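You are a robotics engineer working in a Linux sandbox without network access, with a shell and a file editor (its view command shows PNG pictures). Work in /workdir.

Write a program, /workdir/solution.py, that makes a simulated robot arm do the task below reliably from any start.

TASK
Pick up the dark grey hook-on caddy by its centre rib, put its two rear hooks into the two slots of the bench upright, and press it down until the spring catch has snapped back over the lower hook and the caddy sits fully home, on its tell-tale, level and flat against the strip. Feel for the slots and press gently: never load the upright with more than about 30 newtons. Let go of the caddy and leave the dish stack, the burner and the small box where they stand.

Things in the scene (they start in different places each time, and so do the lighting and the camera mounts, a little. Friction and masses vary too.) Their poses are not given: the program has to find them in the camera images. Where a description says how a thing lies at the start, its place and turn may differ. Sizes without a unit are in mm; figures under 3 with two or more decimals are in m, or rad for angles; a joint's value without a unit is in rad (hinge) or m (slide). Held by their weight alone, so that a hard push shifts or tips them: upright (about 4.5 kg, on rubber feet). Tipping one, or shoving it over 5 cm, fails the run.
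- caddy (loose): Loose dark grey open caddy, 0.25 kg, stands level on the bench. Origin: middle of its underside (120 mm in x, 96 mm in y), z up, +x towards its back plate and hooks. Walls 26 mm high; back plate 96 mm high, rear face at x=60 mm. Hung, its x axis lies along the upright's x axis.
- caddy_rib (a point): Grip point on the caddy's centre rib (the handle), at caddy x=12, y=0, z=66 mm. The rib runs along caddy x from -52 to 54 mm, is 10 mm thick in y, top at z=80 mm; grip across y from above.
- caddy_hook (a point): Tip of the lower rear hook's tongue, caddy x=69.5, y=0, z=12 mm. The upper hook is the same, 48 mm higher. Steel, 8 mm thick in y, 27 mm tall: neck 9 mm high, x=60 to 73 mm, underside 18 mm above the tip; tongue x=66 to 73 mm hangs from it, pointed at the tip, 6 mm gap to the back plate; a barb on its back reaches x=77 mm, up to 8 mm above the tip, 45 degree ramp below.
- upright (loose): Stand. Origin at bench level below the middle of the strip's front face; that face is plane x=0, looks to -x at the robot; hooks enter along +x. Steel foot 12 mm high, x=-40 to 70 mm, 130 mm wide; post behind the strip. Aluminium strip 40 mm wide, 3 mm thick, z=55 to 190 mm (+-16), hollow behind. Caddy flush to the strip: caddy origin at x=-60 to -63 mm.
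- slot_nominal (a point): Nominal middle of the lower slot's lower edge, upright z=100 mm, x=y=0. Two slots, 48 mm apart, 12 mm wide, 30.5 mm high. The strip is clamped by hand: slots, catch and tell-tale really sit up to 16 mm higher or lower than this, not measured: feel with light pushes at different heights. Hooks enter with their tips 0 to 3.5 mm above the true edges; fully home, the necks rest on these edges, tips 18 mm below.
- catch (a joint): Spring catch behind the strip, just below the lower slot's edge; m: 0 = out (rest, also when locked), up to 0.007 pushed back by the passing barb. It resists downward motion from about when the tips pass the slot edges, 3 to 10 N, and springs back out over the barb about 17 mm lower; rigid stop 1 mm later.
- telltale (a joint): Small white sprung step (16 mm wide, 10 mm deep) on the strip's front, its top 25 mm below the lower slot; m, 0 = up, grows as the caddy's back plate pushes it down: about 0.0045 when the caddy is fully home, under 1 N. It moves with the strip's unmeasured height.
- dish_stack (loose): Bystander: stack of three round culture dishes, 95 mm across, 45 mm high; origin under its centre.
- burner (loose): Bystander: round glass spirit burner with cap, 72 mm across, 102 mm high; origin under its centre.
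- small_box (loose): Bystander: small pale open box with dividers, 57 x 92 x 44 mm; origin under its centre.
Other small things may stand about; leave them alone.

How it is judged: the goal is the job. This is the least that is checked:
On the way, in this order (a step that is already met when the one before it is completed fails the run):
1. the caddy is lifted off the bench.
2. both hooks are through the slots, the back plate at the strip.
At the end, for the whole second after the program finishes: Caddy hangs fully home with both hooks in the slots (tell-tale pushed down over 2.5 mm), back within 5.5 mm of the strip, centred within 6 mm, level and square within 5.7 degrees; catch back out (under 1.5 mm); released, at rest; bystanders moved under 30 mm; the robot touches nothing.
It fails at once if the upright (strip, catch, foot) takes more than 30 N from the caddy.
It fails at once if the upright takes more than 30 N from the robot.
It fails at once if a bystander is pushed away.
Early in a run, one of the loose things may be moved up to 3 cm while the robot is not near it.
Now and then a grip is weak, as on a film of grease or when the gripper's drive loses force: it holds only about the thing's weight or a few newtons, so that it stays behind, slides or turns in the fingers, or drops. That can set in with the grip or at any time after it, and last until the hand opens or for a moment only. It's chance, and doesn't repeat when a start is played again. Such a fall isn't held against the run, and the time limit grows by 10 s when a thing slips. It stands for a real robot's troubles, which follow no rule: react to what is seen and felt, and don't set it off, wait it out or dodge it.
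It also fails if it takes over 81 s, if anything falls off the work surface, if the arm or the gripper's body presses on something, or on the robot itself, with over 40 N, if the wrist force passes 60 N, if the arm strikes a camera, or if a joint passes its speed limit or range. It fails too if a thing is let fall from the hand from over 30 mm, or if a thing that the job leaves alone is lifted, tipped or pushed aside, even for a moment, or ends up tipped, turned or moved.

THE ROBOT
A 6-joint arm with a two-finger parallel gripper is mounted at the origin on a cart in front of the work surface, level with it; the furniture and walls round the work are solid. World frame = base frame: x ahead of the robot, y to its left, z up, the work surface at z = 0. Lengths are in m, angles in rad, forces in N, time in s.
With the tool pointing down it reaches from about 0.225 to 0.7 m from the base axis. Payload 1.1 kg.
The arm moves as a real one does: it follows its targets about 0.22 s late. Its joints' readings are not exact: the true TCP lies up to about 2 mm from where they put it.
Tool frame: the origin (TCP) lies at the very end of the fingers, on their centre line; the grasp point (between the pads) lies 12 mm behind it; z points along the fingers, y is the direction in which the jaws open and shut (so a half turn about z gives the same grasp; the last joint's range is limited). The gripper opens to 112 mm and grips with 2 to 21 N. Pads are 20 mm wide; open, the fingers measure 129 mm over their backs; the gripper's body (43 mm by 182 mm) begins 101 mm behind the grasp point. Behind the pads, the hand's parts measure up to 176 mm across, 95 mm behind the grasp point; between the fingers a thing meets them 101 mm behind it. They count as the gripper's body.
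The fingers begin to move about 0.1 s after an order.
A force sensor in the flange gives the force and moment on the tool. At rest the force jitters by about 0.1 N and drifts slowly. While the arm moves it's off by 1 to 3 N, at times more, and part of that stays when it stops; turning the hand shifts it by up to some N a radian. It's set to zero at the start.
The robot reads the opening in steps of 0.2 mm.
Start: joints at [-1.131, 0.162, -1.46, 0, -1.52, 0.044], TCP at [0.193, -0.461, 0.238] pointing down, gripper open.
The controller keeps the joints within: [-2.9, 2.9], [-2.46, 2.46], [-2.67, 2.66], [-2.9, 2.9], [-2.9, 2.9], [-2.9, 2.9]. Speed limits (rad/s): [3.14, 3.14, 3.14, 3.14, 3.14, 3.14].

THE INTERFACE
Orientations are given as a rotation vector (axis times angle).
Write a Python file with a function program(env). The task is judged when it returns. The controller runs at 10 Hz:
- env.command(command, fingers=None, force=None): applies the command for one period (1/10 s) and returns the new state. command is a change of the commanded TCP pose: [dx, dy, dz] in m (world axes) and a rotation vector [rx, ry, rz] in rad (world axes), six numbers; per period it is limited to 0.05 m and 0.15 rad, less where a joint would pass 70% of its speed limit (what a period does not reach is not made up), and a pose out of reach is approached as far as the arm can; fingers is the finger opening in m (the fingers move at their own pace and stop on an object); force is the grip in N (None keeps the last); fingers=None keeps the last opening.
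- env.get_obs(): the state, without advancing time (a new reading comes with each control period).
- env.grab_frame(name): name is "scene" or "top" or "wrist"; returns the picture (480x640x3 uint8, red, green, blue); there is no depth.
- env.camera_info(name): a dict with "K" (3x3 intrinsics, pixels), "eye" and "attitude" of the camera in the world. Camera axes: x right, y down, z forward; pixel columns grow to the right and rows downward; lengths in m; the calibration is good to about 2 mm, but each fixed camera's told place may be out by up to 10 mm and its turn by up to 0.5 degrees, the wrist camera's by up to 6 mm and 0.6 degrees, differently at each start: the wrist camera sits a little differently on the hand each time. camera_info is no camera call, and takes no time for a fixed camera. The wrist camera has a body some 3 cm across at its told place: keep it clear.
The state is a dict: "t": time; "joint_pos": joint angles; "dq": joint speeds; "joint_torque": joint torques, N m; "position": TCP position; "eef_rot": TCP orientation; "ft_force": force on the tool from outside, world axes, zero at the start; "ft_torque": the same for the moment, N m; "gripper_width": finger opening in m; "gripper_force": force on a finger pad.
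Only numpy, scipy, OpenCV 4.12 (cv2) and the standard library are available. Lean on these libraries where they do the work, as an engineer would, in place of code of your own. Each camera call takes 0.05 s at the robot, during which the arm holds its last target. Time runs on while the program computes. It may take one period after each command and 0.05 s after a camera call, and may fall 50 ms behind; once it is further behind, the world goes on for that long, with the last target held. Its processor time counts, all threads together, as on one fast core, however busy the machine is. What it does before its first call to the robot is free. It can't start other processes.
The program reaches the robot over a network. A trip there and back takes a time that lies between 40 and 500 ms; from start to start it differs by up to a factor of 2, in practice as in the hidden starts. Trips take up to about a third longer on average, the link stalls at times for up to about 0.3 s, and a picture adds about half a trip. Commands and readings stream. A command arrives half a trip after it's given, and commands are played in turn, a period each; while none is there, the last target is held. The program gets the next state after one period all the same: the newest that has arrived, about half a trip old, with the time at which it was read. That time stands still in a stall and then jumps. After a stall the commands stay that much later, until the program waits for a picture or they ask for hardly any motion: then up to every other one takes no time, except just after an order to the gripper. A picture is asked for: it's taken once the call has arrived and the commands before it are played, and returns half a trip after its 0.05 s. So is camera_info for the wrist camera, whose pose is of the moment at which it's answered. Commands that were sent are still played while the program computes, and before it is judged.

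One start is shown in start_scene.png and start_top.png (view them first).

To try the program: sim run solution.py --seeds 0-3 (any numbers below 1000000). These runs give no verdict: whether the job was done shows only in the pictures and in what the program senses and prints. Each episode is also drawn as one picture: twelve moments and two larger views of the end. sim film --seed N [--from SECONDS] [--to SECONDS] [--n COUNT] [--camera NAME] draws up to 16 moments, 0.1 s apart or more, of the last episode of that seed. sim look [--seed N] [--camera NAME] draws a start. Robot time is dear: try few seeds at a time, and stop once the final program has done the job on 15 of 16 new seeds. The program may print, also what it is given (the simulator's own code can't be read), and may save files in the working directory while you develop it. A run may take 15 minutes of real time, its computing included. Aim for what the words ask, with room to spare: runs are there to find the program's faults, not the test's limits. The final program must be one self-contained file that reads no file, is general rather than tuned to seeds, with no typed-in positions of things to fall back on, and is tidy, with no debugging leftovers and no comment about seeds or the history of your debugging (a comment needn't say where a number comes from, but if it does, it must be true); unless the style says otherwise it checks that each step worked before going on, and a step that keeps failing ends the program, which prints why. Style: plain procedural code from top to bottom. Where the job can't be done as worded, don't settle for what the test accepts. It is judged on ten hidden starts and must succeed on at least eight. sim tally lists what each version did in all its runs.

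View /workdir/start_scene.png

View /workdir/start_top.png

```bash
cd /workdir; ls -la; sim --help; sim run --help; sim look --help; sim film --help; python3 -V; nproc
```

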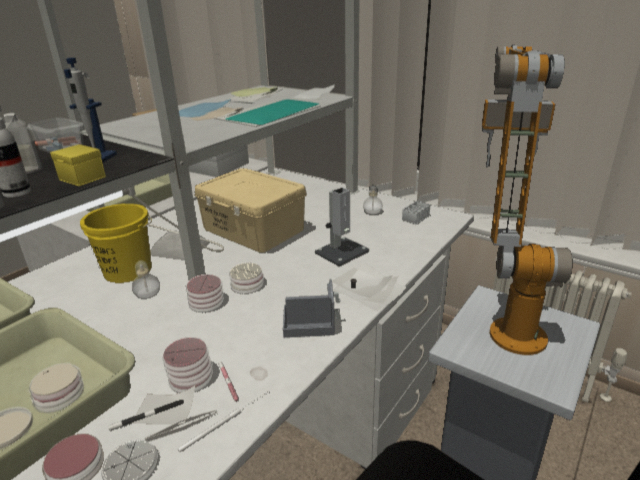

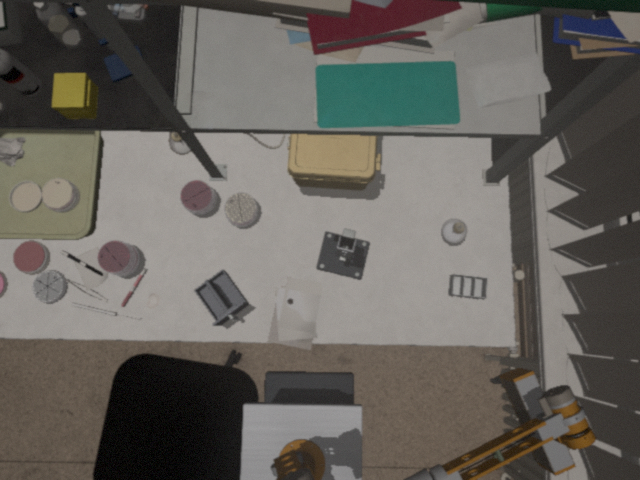

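```text
total 932
drwxr-xr-x  3 agent agent   4096 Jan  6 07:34 .
drwxr-xr-x 23 root  root    4096 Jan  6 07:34 ..
drwxr-xr-x  2 agent agent   4096 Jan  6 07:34 pics
-rw-r--r--  1 agent agent 478820 Jan  1  1970 start_scene.png
-rw-r--r--  1 agent agent 462548 Jan  1  1970 start_top.png
usage: sim [-h] {run,look,film,tally} ...

positional arguments:
  {run,look,film,tally}

options:
  -h, --help            show this help message and exit
usage: sim run [-h] [--seeds SEEDS] [--film] program

positional arguments:
  program

options:
  -h, --help     show this help message and exit
  --seeds SEEDS
  --film
usage: sim look [-h] [--seed SEED] [--camera CAMERA]

options:
  -h, --help       show this help message and exit
  --seed SEED
  --camera CAMERA
usage: sim film [-h] [--seed SEED] [--from START] [--to STOP] [--n N]
                [--camera CAMERA]

options:
  -h, --help       show this help message and exit
  --seed SEED
  --from START
  --to STOP
  --n N
  --camera CAMERA
Python 3.13.15
4
```

```bash
cd /workdir; for s in 0 1 2 3 4 5 6 7; do sim look --seed $s --camera top; done; sim look --seed 0 --camera wrist; sim look --seed 0; ls -la pics; python3 -c "import cv2,scipy,numpy;print(cv2.__version__,scipy.__version__,numpy.__version__)"; pip list 2>/dev/null
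```

```text
picture: /workdir/pics/look_1.png
picture: /workdir/pics/look_2.png
picture: /workdir/pics/look_3.png
picture: /workdir/pics/look_4.png
picture: /workdir/pics/look_5.png
picture: /workdir/pics/look_6.png
picture: /workdir/pics/look_7.png
picture: /workdir/pics/look_8.png
picture: /workdir/pics/look_9.png
picture: /workdir/pics/look_10.png
total 4580
drwxr-xr-x 2 agent agent   4096 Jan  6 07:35 .
drwxr-xr-x 3 agent agent   4096 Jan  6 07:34 ..
-rw-r--r-- 1 agent agent 460731 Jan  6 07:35 look_1.png
-rw-r--r-- 1 agent agent 471612 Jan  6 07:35 look_10.png
-rw-r--r-- 1 agent agent 464788 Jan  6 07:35 look_2.png
-rw-r--r-- 1 agent agent 467307 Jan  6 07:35 look_3.png
-rw-r--r-- 1 agent agent 465894 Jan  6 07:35 look_4.png
-rw-r--r-- 1 agent agent 465662 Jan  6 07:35 look_5.png
-rw-r--r-- 1 agent agent 472609 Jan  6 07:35 look_6.png
-rw-r--r-- 1 agent agent 463489 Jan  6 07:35 look_7.png
-rw-r--r-- 1 agent agent 468828 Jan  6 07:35 look_8.png
-rw-r--r-- 1 agent agent 457474 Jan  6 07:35 look_9.png
4.12.0 1.16.1 2.3.5
```

```bash
cd /workdir; python3 -c "
import cv2,numpy as np
ims=[cv2.imread(f'pics/look_{i}.png')[120:380,100:540] for i in range(1,9)]
ims=[cv2.resize(i,None,fx=1.6,fy=1.6,interpolation=cv2.INTER_CUBIC) for i in ims]
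cv2.imwrite('m.png',np.vstack([np.hstack(ims[i:i+2]) for i in range(0,8,2)]))"
```

View /workdir/m.png

View /workdir/pics/look_9.png

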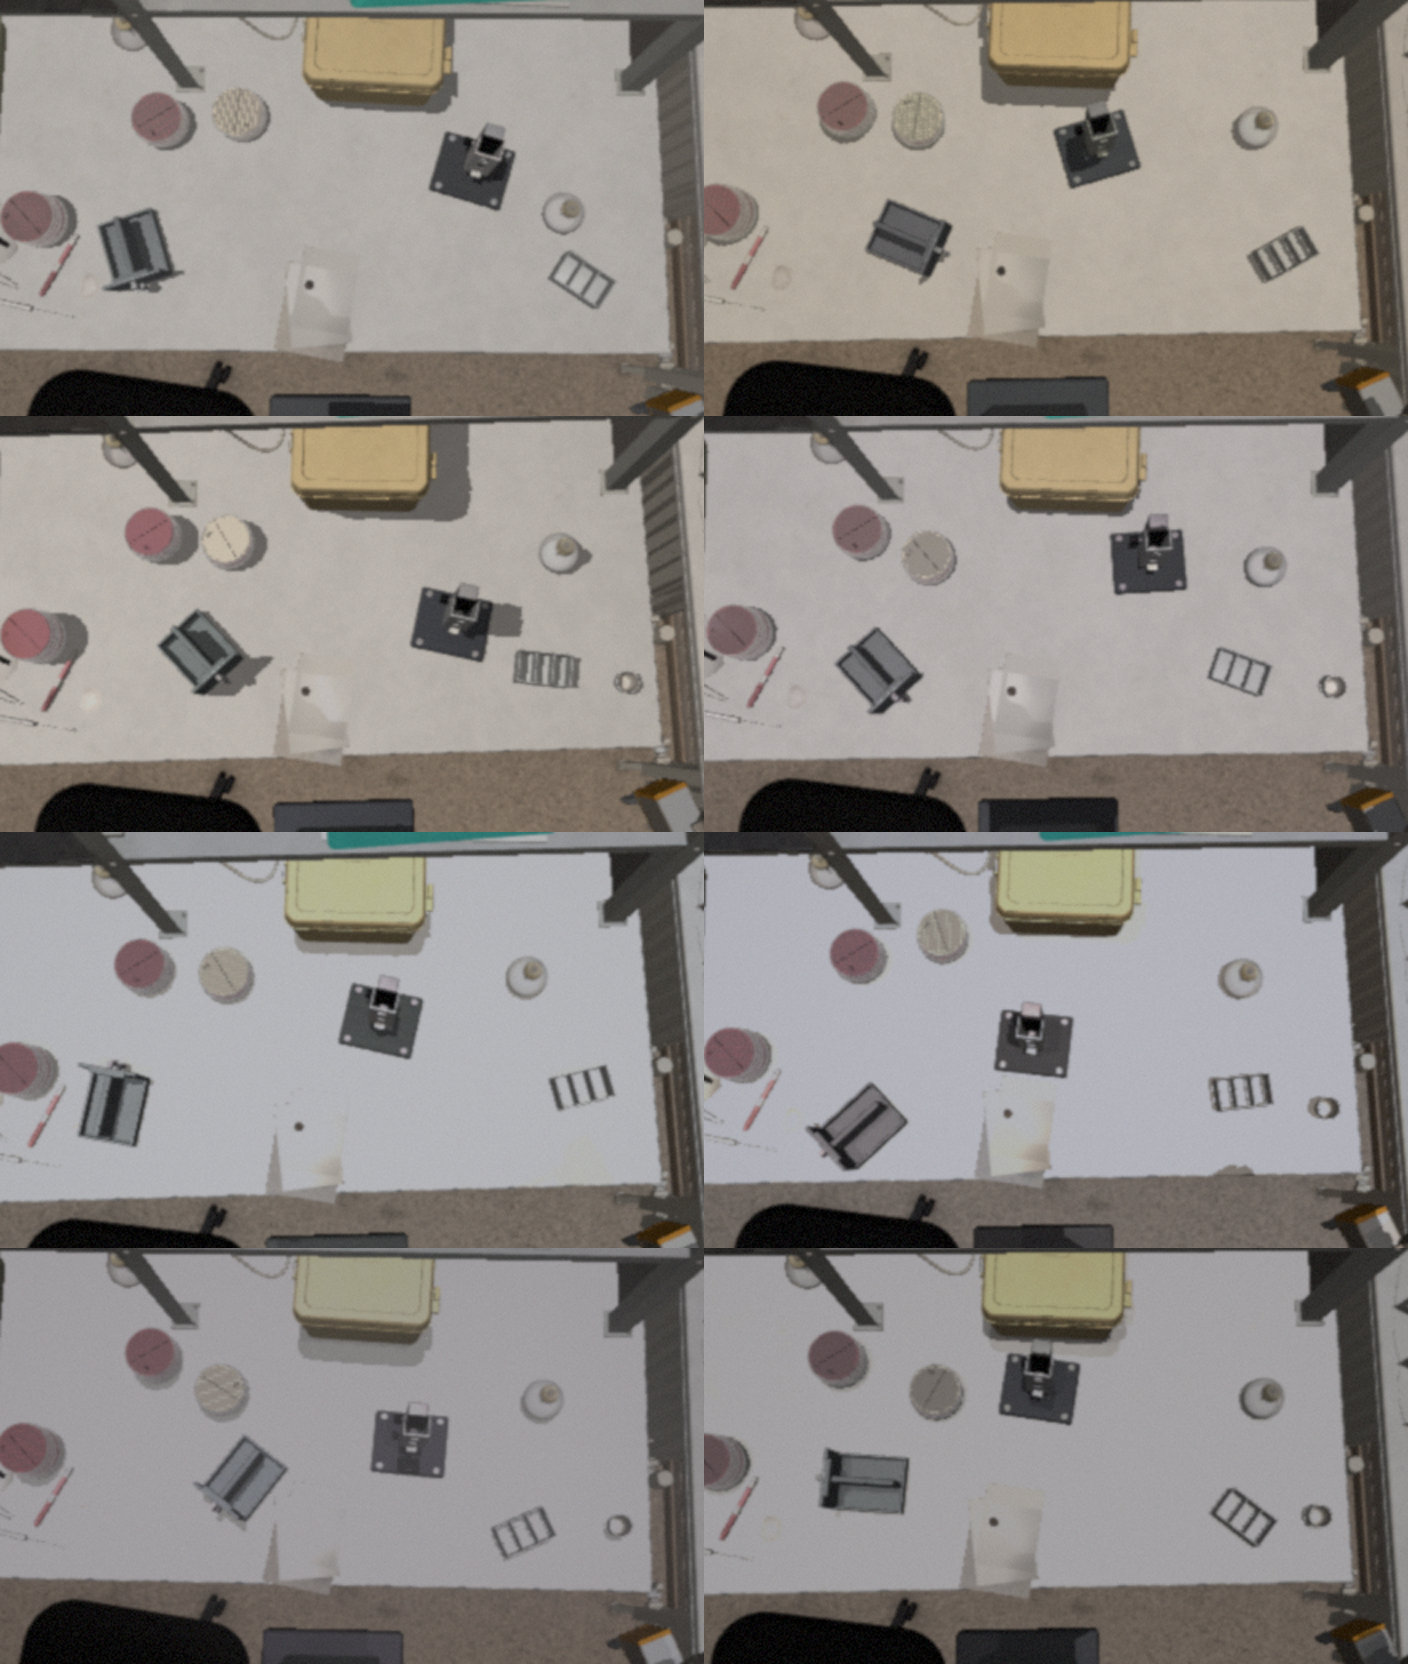

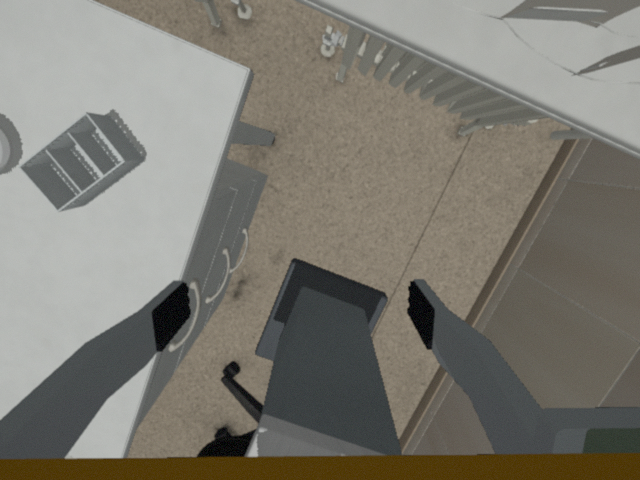

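```bash
cd /workdir; mkdir -p dev d; cat > dev/p0.py <<'E'
import numpy as np, cv2, pickle
from scipy.spatial.transform import Rotation as R
def program(env):
    np.set_printoptions(precision=4,suppress=True)
    o=env.get_obs(); print(o)
    for n in ['scene','top','wrist']:
        c=env.camera_info(n); print(n,c, env.get_obs()['t'])
    Rt=R.from_rotvec(o['eef_rot']).as_matrix(); print(Rt)
    print('cam in tool',Rt.T@(np.array(c['eye'])-o['position']))
    a=np.array(c['attitude']); 
    if a.size==3: a=R.from_rotvec(a).as_matrix()
    print(Rt.T@a)
    for i in range(25):
        o=env.command([0,0,0.01 if i<5 else 0,0,0,0]); print(o['t'],o['position'],o['ft_force'],o['gripper_width'])
E
sim run dev/p0.py --seeds 0
```

```text
seed 0: ran (3.88 s)
  peaks (forces smoothed over 0.04 s; joint_speed as a share of its limit): {'wrist_N': 0.51, 'joint_speed': 0.08}
  printed:
    {'t': 0.0, 'joint_pos': array([-1.1313,  0.1615, -1.4665,  0.0029, -1.5202,  0.0438]), 'dq': array([ 0.0003, -0.0005, -0.0011, -0.0003, -0.0006,  0.0001]), 'joint_torque': array([  0.0182, -11.9533,   7.7083,  -0.4612,  -0.1532,   0.0089]), 'position': array([ 0.1925, -0.459 ,  0.2355]), 'eef_rot': array([-2.6097,  1.7384,  0.0066]), 'ft_force': array([0., 0., 0.]), 'ft_torque': array([-0.    , -0.0005,  0.0003]), 'gripper_force': 0.0, 'gripper_width': 0.111566}
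    scene {'K': array([[474.815 ,   0.    , 329.4356],
           [  0.    , 474.815 , 233.0262],
           [  0.    ,   0.    ,   1.    ]]), 'eye': array([-0.1351,  0.9279,  0.7297]), 'attitude': array([-0.6832,  2.3647, -1.3979])} 0.0
    top {'K': array([[494.1876,   0.    , 325.7339],
           [  0.    , 494.1876, 240.579 ],
           [  0.    ,   0.    ,   1.    ]]), 'eye': array([ 0.3835, -0.0463,  1.3822]), 'attitude': array([-2.145 ,  2.1452, -0.1614])} 0.0
    wrist {'K': array([[355.5607,   0.    , 323.4426],
           [  0.    , 355.5607, 239.424 ],
           [  0.    ,   0.    ,   1.    ]]), 'eye': array([ 0.2061, -0.5294,  0.4086]), 'attitude': array([ 0.6032, -3.0134, -0.3773])} 0.025
    [[ 0.3853 -0.9228 -0.0002]
     [-0.9228 -0.3853  0.0072]
     [-0.0068 -0.0026 -1.    ]]
    cam in tool [ 0.0691  0.0141 -0.1737]
    [[-0.0008 -0.9709 -0.2393]
     [ 1.     -0.0006 -0.0009]
     [ 0.0007 -0.2393  0.9709]]
    0.125 [ 0.1925 -0.4589  0.2355] [ 0.0936 -0.2061  0.069 ] 0.111566
    0.225 [ 0.1921 -0.4582  0.2367] [-0.2755 -0.0236 -1.1963] 0.111566
    0.2667 [ 0.1921 -0.4585  0.239 ] [-0.0569 -0.295  -0.6752] 0.111566
    0.425 [ 0.1926 -0.4604  0.2528] [-0.6265  0.0994 -0.3694] 0.111566
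    0.5333 [ 0.1927 -0.461   0.2636] [-0.1858  0.648  -1.1001] 0.111566
    0.625 [ 0.1928 -0.4613  0.273 ] [-0.4945  0.056  -0.5451] 0.111566
    0.725 [ 0.1928 -0.4615  0.2815] [-0.1871 -0.0864 -0.488 ] 0.111566
    0.825 [ 0.1927 -0.4614  0.2859] [-0.2985  0.1651 -0.1631] 0.111566
    0.9333 [ 0.1926 -0.4612  0.2879] [-0.0568  0.0301 -0.9121] 0.111566
    1.025 [ 0.1926 -0.4611  0.2887] [ 0.7706  0.3027 -0.7634] 0.111566
    1.125 [ 0.1926 -0.4611  0.2891] [ 0.0172  0.0734 -0.5763] 0.111566
    1.225 [ 0.1926 -0.4612  0.289 ] [ 0.3972 -0.056  -0.3641] 0.111566
    1.325 [ 0.1926 -0.4612  0.2888] [ 0.0703 -0.0495 -0.3579] 0.111566
    1.425 [ 0.1926 -0.4613  0.2886] [ 0.1189  0.4042 -0.4856] 0.111566
    1.525 [ 0.1927 -0.4613  0.2885] [-0.0804  0.0962 -0.1959] 0.111566
    1.625 [ 0.1927 -0.4613  0.2885] [ 0.0791  0.1113 -0.0378] 0.111566
    1.725 [ 0.1927 -0.4614  0.2885] [ 0.0752  0.3538 -0.4758] 0.111566
    1.825 [ 0.1927 -0.4613  0.2885] [ 0.3121  0.1652 -0.1948] 0.111566
    1.925 [ 0.1928 -0.4613  0.2885] [ 0.5997  0.3088 -0.5491] 0.111566
    2.025 [ 0.1928 -0.4613  0.2885] [ 0.1482  0.4909 -0.4656] 0.111566
    2.125 [ 0.1928 -0.4613  0.2885] [ 0.1569  0.2381 -0.615 ] 0.111566
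    2.2333 [ 0.1928 -0.4613  0.2885] [ 0.2026  0.4815 -0.6449] 0.111566
    2.325 [ 0.1928 -0.4613  0.2885] [ 0.2854  0.1244 -0.6905] 0.111566
    2.425 [ 0.1928 -0.4613  0.2885] [ 0.1583  0.4142 -0.543 ] 0.111566
    2.5333 [ 0.1928 -0.4613  0.2885] [-0.0157  0.3268 -0.362 ] 0.111566
seed 0 drawn, picture: /workdir/pics/film_1_0.png
1 run
```

```bash
cd /workdir; cat > dev/g.py <<'E'
import numpy as np
from scipy.spatial.transform import Rotation as R
K=np.array([[494.1876,0,325.7339],[0,494.1876,240.579],[0,0,1]]);e=np.array([0.3835,-0.0463,1.3822]);A=R.from_rotvec([-2.145,2.1452,-0.1614]).as_matrix()
def bp(u,v,z=0):
    d=A@np.linalg.solve(K,[u,v,1]); return (e+d*(z-e[2])/d[2]).round(3)
for n,(u,v,z) in dict(caddy=(136,250,.026),upr=(472,170,.012),post=(192,80,0),post2=(630,85,0),box=(375,100,0),cap=(309,285,.01),edge=(400,351,0),burner=(563,213,.03),dish=(240,113,.045),up5=(330,210,.012),up7=(335,140,.012)).items():
    print(n,bp(100+u/1.6,120+v/1.6,z))
for z in (.3,.35,.4,.45): print(bp(350,133,z))
E
python3 dev/g.py
```

View /workdir/pics/look_10.png

```text
caddy [0.487 0.337 0.026]
upr [ 0.629 -0.244  0.012]
post [0.796 0.257 0.   ]
post2 [ 0.787 -0.534  0.   ]
box [ 0.759 -0.074  0.   ]
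cap [0.428 0.041 0.01 ]
edge [ 0.316 -0.115  0.   ]
burner [ 0.551 -0.397  0.03 ]
dish [0.724 0.162 0.045]
up5 [0.558 0.006 0.012]
up7 [ 0.683 -0.002  0.012]
[ 0.794 -0.104  0.3  ]
[ 0.775 -0.101  0.35 ]
[ 0.756 -0.099  0.4  ]
[ 0.737 -0.096  0.45 ]
```

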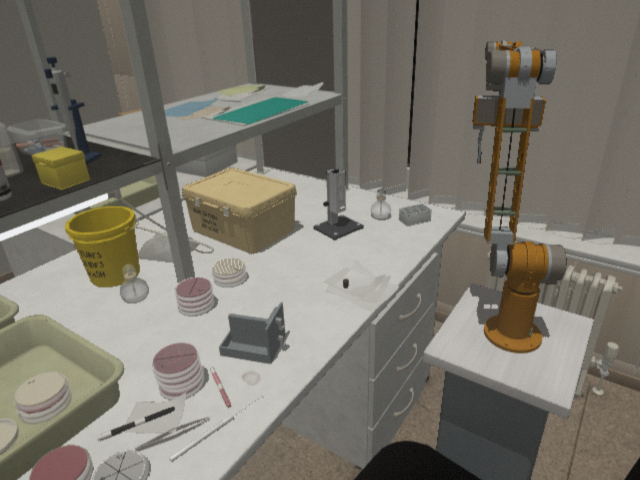

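```bash
cd /workdir; cat > dev/p1.py <<'E'
import numpy as np, cv2, pickle
from scipy.spatial.transform import Rotation as R
def program(env):
    np.set_printoptions(precision=4,suppress=True)
    o=env.get_obs()
    S=dict(p=o['position'].copy(),R=R.from_rotvec(o['eef_rot']))
    def tool(yaw,tilt=0): return R.from_euler('z',yaw,degrees=True)*R.from_euler('y',-tilt,degrees=True)*R.from_euler('x',np.pi)
    def move(p,r,v=0.25,w=0.9):
        p=np.array(p);dp=p-S['p'];dr=(r*S['R'].inv()).as_rotvec()
        n=int(max(np.linalg.norm(dp)/v,np.linalg.norm(dr)/w)*15)+4
        s=np.diff((1-np.cos(np.linspace(0,np.pi,n+1)))/2)
        for k in s: env.command(np.r_[dp*k,dr*k])
        S['p']=p;S['R']=r
        for i in range(8): o=env.command(np.zeros(6))
        print(o['t'],o['position']-p,(R.from_rotvec(o['eef_rot'])*r.inv()).as_rotvec(),o['joint_pos'],o['ft_force'])
    def snap(n):
        im=env.grab_frame('wrist');c=env.camera_info('wrist');o=env.get_obs()
        cv2.imwrite(f'd/{n}.png',im[...,::-1]);pickle.dump((im,c,o),open(f'd/{n}.pk','wb'))
    U=np.array([.614,-.24,0]);ux=np.array([np.cos(-.245),np.sin(-.245),0]);uy=np.array([-ux[1],ux[0],0])
    move(U-ux*.12+[0,0,.2],tool(-14,40));snap('a0')
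    move(U-ux*.07+[0,0,.11],tool(-14,55));snap('a1')
    move(U-ux*.09+uy*.08+[0,0,.13],tool(-55,45));snap('a2')
    move(U-ux*.11+[0,0,.15],tool(-14,0));snap('a3')
    move(U-ux*.07+[0,0,.15],tool(-14,0));snap('a4')
    move([.42,0.1,.2],tool(20,0))
    move([.44,0.30,.16],tool(30,0));snap('b0')
    move([.44,0.30,.13],tool(30,30));snap('b1')
    move([.475,0.334,.13],tool(110,0));snap('b2')
    move([.475,0.334,.12],tool(190,0));snap('b3')
E
sim run dev/p1.py --seeds 0; python3 -c "
import cv2,numpy as np
I=lambda n:cv2.imread(f'd/{n}.png')
cv2.imwrite('m.png',np.vstack([np.hstack([I('a0'),I('a1'),I('a2')]),np.hstack([I('a3'),I('a4'),I('b0')]),np.hstack([I('b1'),I('b2'),I('b3')])]))"
```

View /workdir/m.png

```text
seed 0: ran (30.07 s)
  peaks (forces smoothed over 0.04 s; joint_speed as a share of its limit): {'wrist_N': 0.87, 'joint_speed': 0.7}
  printed:
    3.475 [ 0.0002 -0.0025  0.003 ] [-0.0037 -0.0058 -0.0017] [-0.4365 -0.2054 -2.0586  0.2149 -0.6032 -0.3251] [-4.41   -2.266  -3.7241]
    5.4833 [-0.0036 -0.0008  0.0095] [0.0037 0.0131 0.0017] [-0.5274 -0.0151 -2.1854  1.3824 -0.2344 -1.5464] [-3.488  -2.4036 -4.5406]
    8.05 [-0.0301 -0.0838 -0.0152] [-0.0147 -0.016   0.4161] [-0.3053 -0.0653 -2.3034 -1.0015 -0.2038  1.1587] [-2.1878 -1.2025 -4.6267]
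    11.125 [-0.0301 -0.0851 -0.0151] [ 0.2671 -0.1036  0.2806] [-0.6652  0.462  -1.3252  0.2592 -1.4809 -0.7432] [-7.4861 -3.2394  0.1743]
    12.7083 [-0.0303 -0.0852 -0.015 ] [ 0.2677 -0.1037  0.279 ] [-0.6401  0.5584 -1.1865  0.2621 -1.5157 -0.7069] [-7.1799 -2.687   0.4976]
    16.1833 [-0.0302 -0.0861 -0.0152] [0.2767 0.0647 0.2802] [-0.1116 -0.0045 -1.7694  0.2506 -1.5128 -0.7746] [-8.5131 -7.1225  0.3281]
    18.5833 [-0.03   -0.0851 -0.0151] [0.2646 0.1113 0.2797] [ 0.338   0.1486 -1.6979  0.2866 -1.3624 -0.5364] [-8.3638 -9.0659  0.683 ]
    20.8417 [-0.0301 -0.0849 -0.015 ] [0.1103 0.0225 0.3855] [ 0.2397 -0.1602 -2.1538  0.5893 -0.8149 -0.9824] [-7.1553 -7.8629 -2.6761]
    24.6167 [-0.03   -0.085  -0.0151] [-0.0637  0.28    0.2799] [ 0.5252  0.4774 -1.3683  0.0452 -1.5785 -1.6826] [ -1.1216 -13.8901   0.3878]
    28.35 [-0.03   -0.0849 -0.0151] [-0.2868 -0.0142  0.2799] [ 0.7043  0.3517 -1.5892 -0.2546 -1.3514 -2.8191] [ 5.9948 -7.571   0.8864]
seed 0 drawn, picture: /workdir/pics/film_2_0.png
1 run
```

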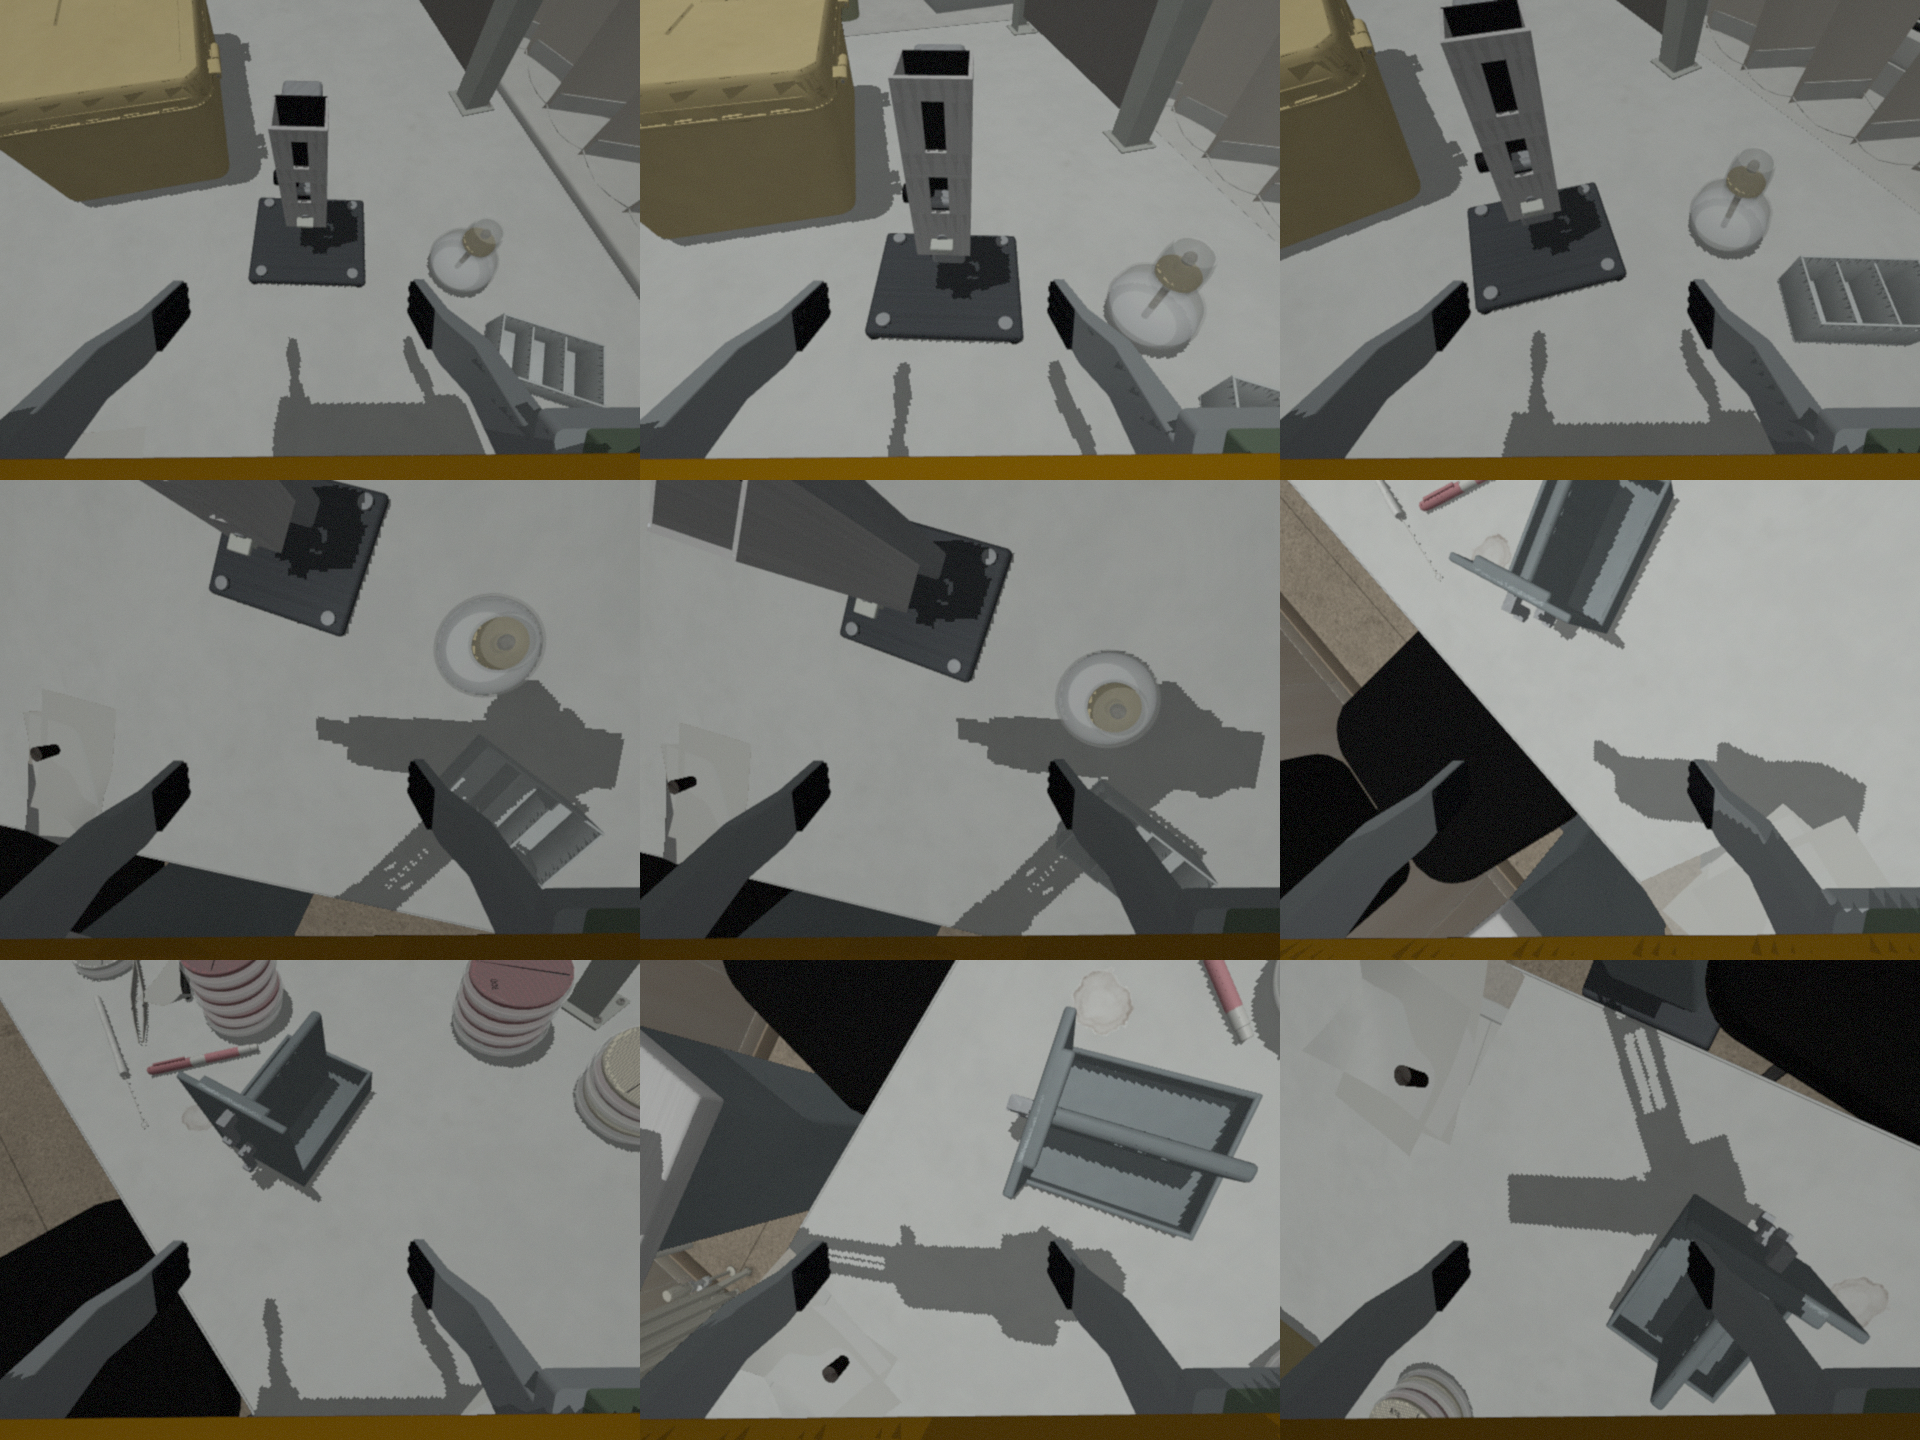

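```bash
cd /workdir; python3 -c "
import cv2,numpy as np
def I(n,x,y,w,h,s): return cv2.resize(np.clip(255*(cv2.imread(f'd/{n}.png')[y:y+h,x:x+w]/200.)**.7,0,255).astype('u1'),None,fx=s,fy=s,interpolation=cv2.INTER_CUBIC)
cv2.imwrite('m.png',np.hstack([I('a1',210,20,200,330,4),I('a2',150,0,220,330,4)]))
cv2.imwrite('m2.png',np.vstack([np.hstack([I('b1',160,30,240,220,4),I('b3',330,240,240,220,4)]),np.hstack([I('b2',350,40,280,250,4),I('b0',160,0,200,250,4)])]))"
```

View /workdir/m.png

View /workdir/m2.png

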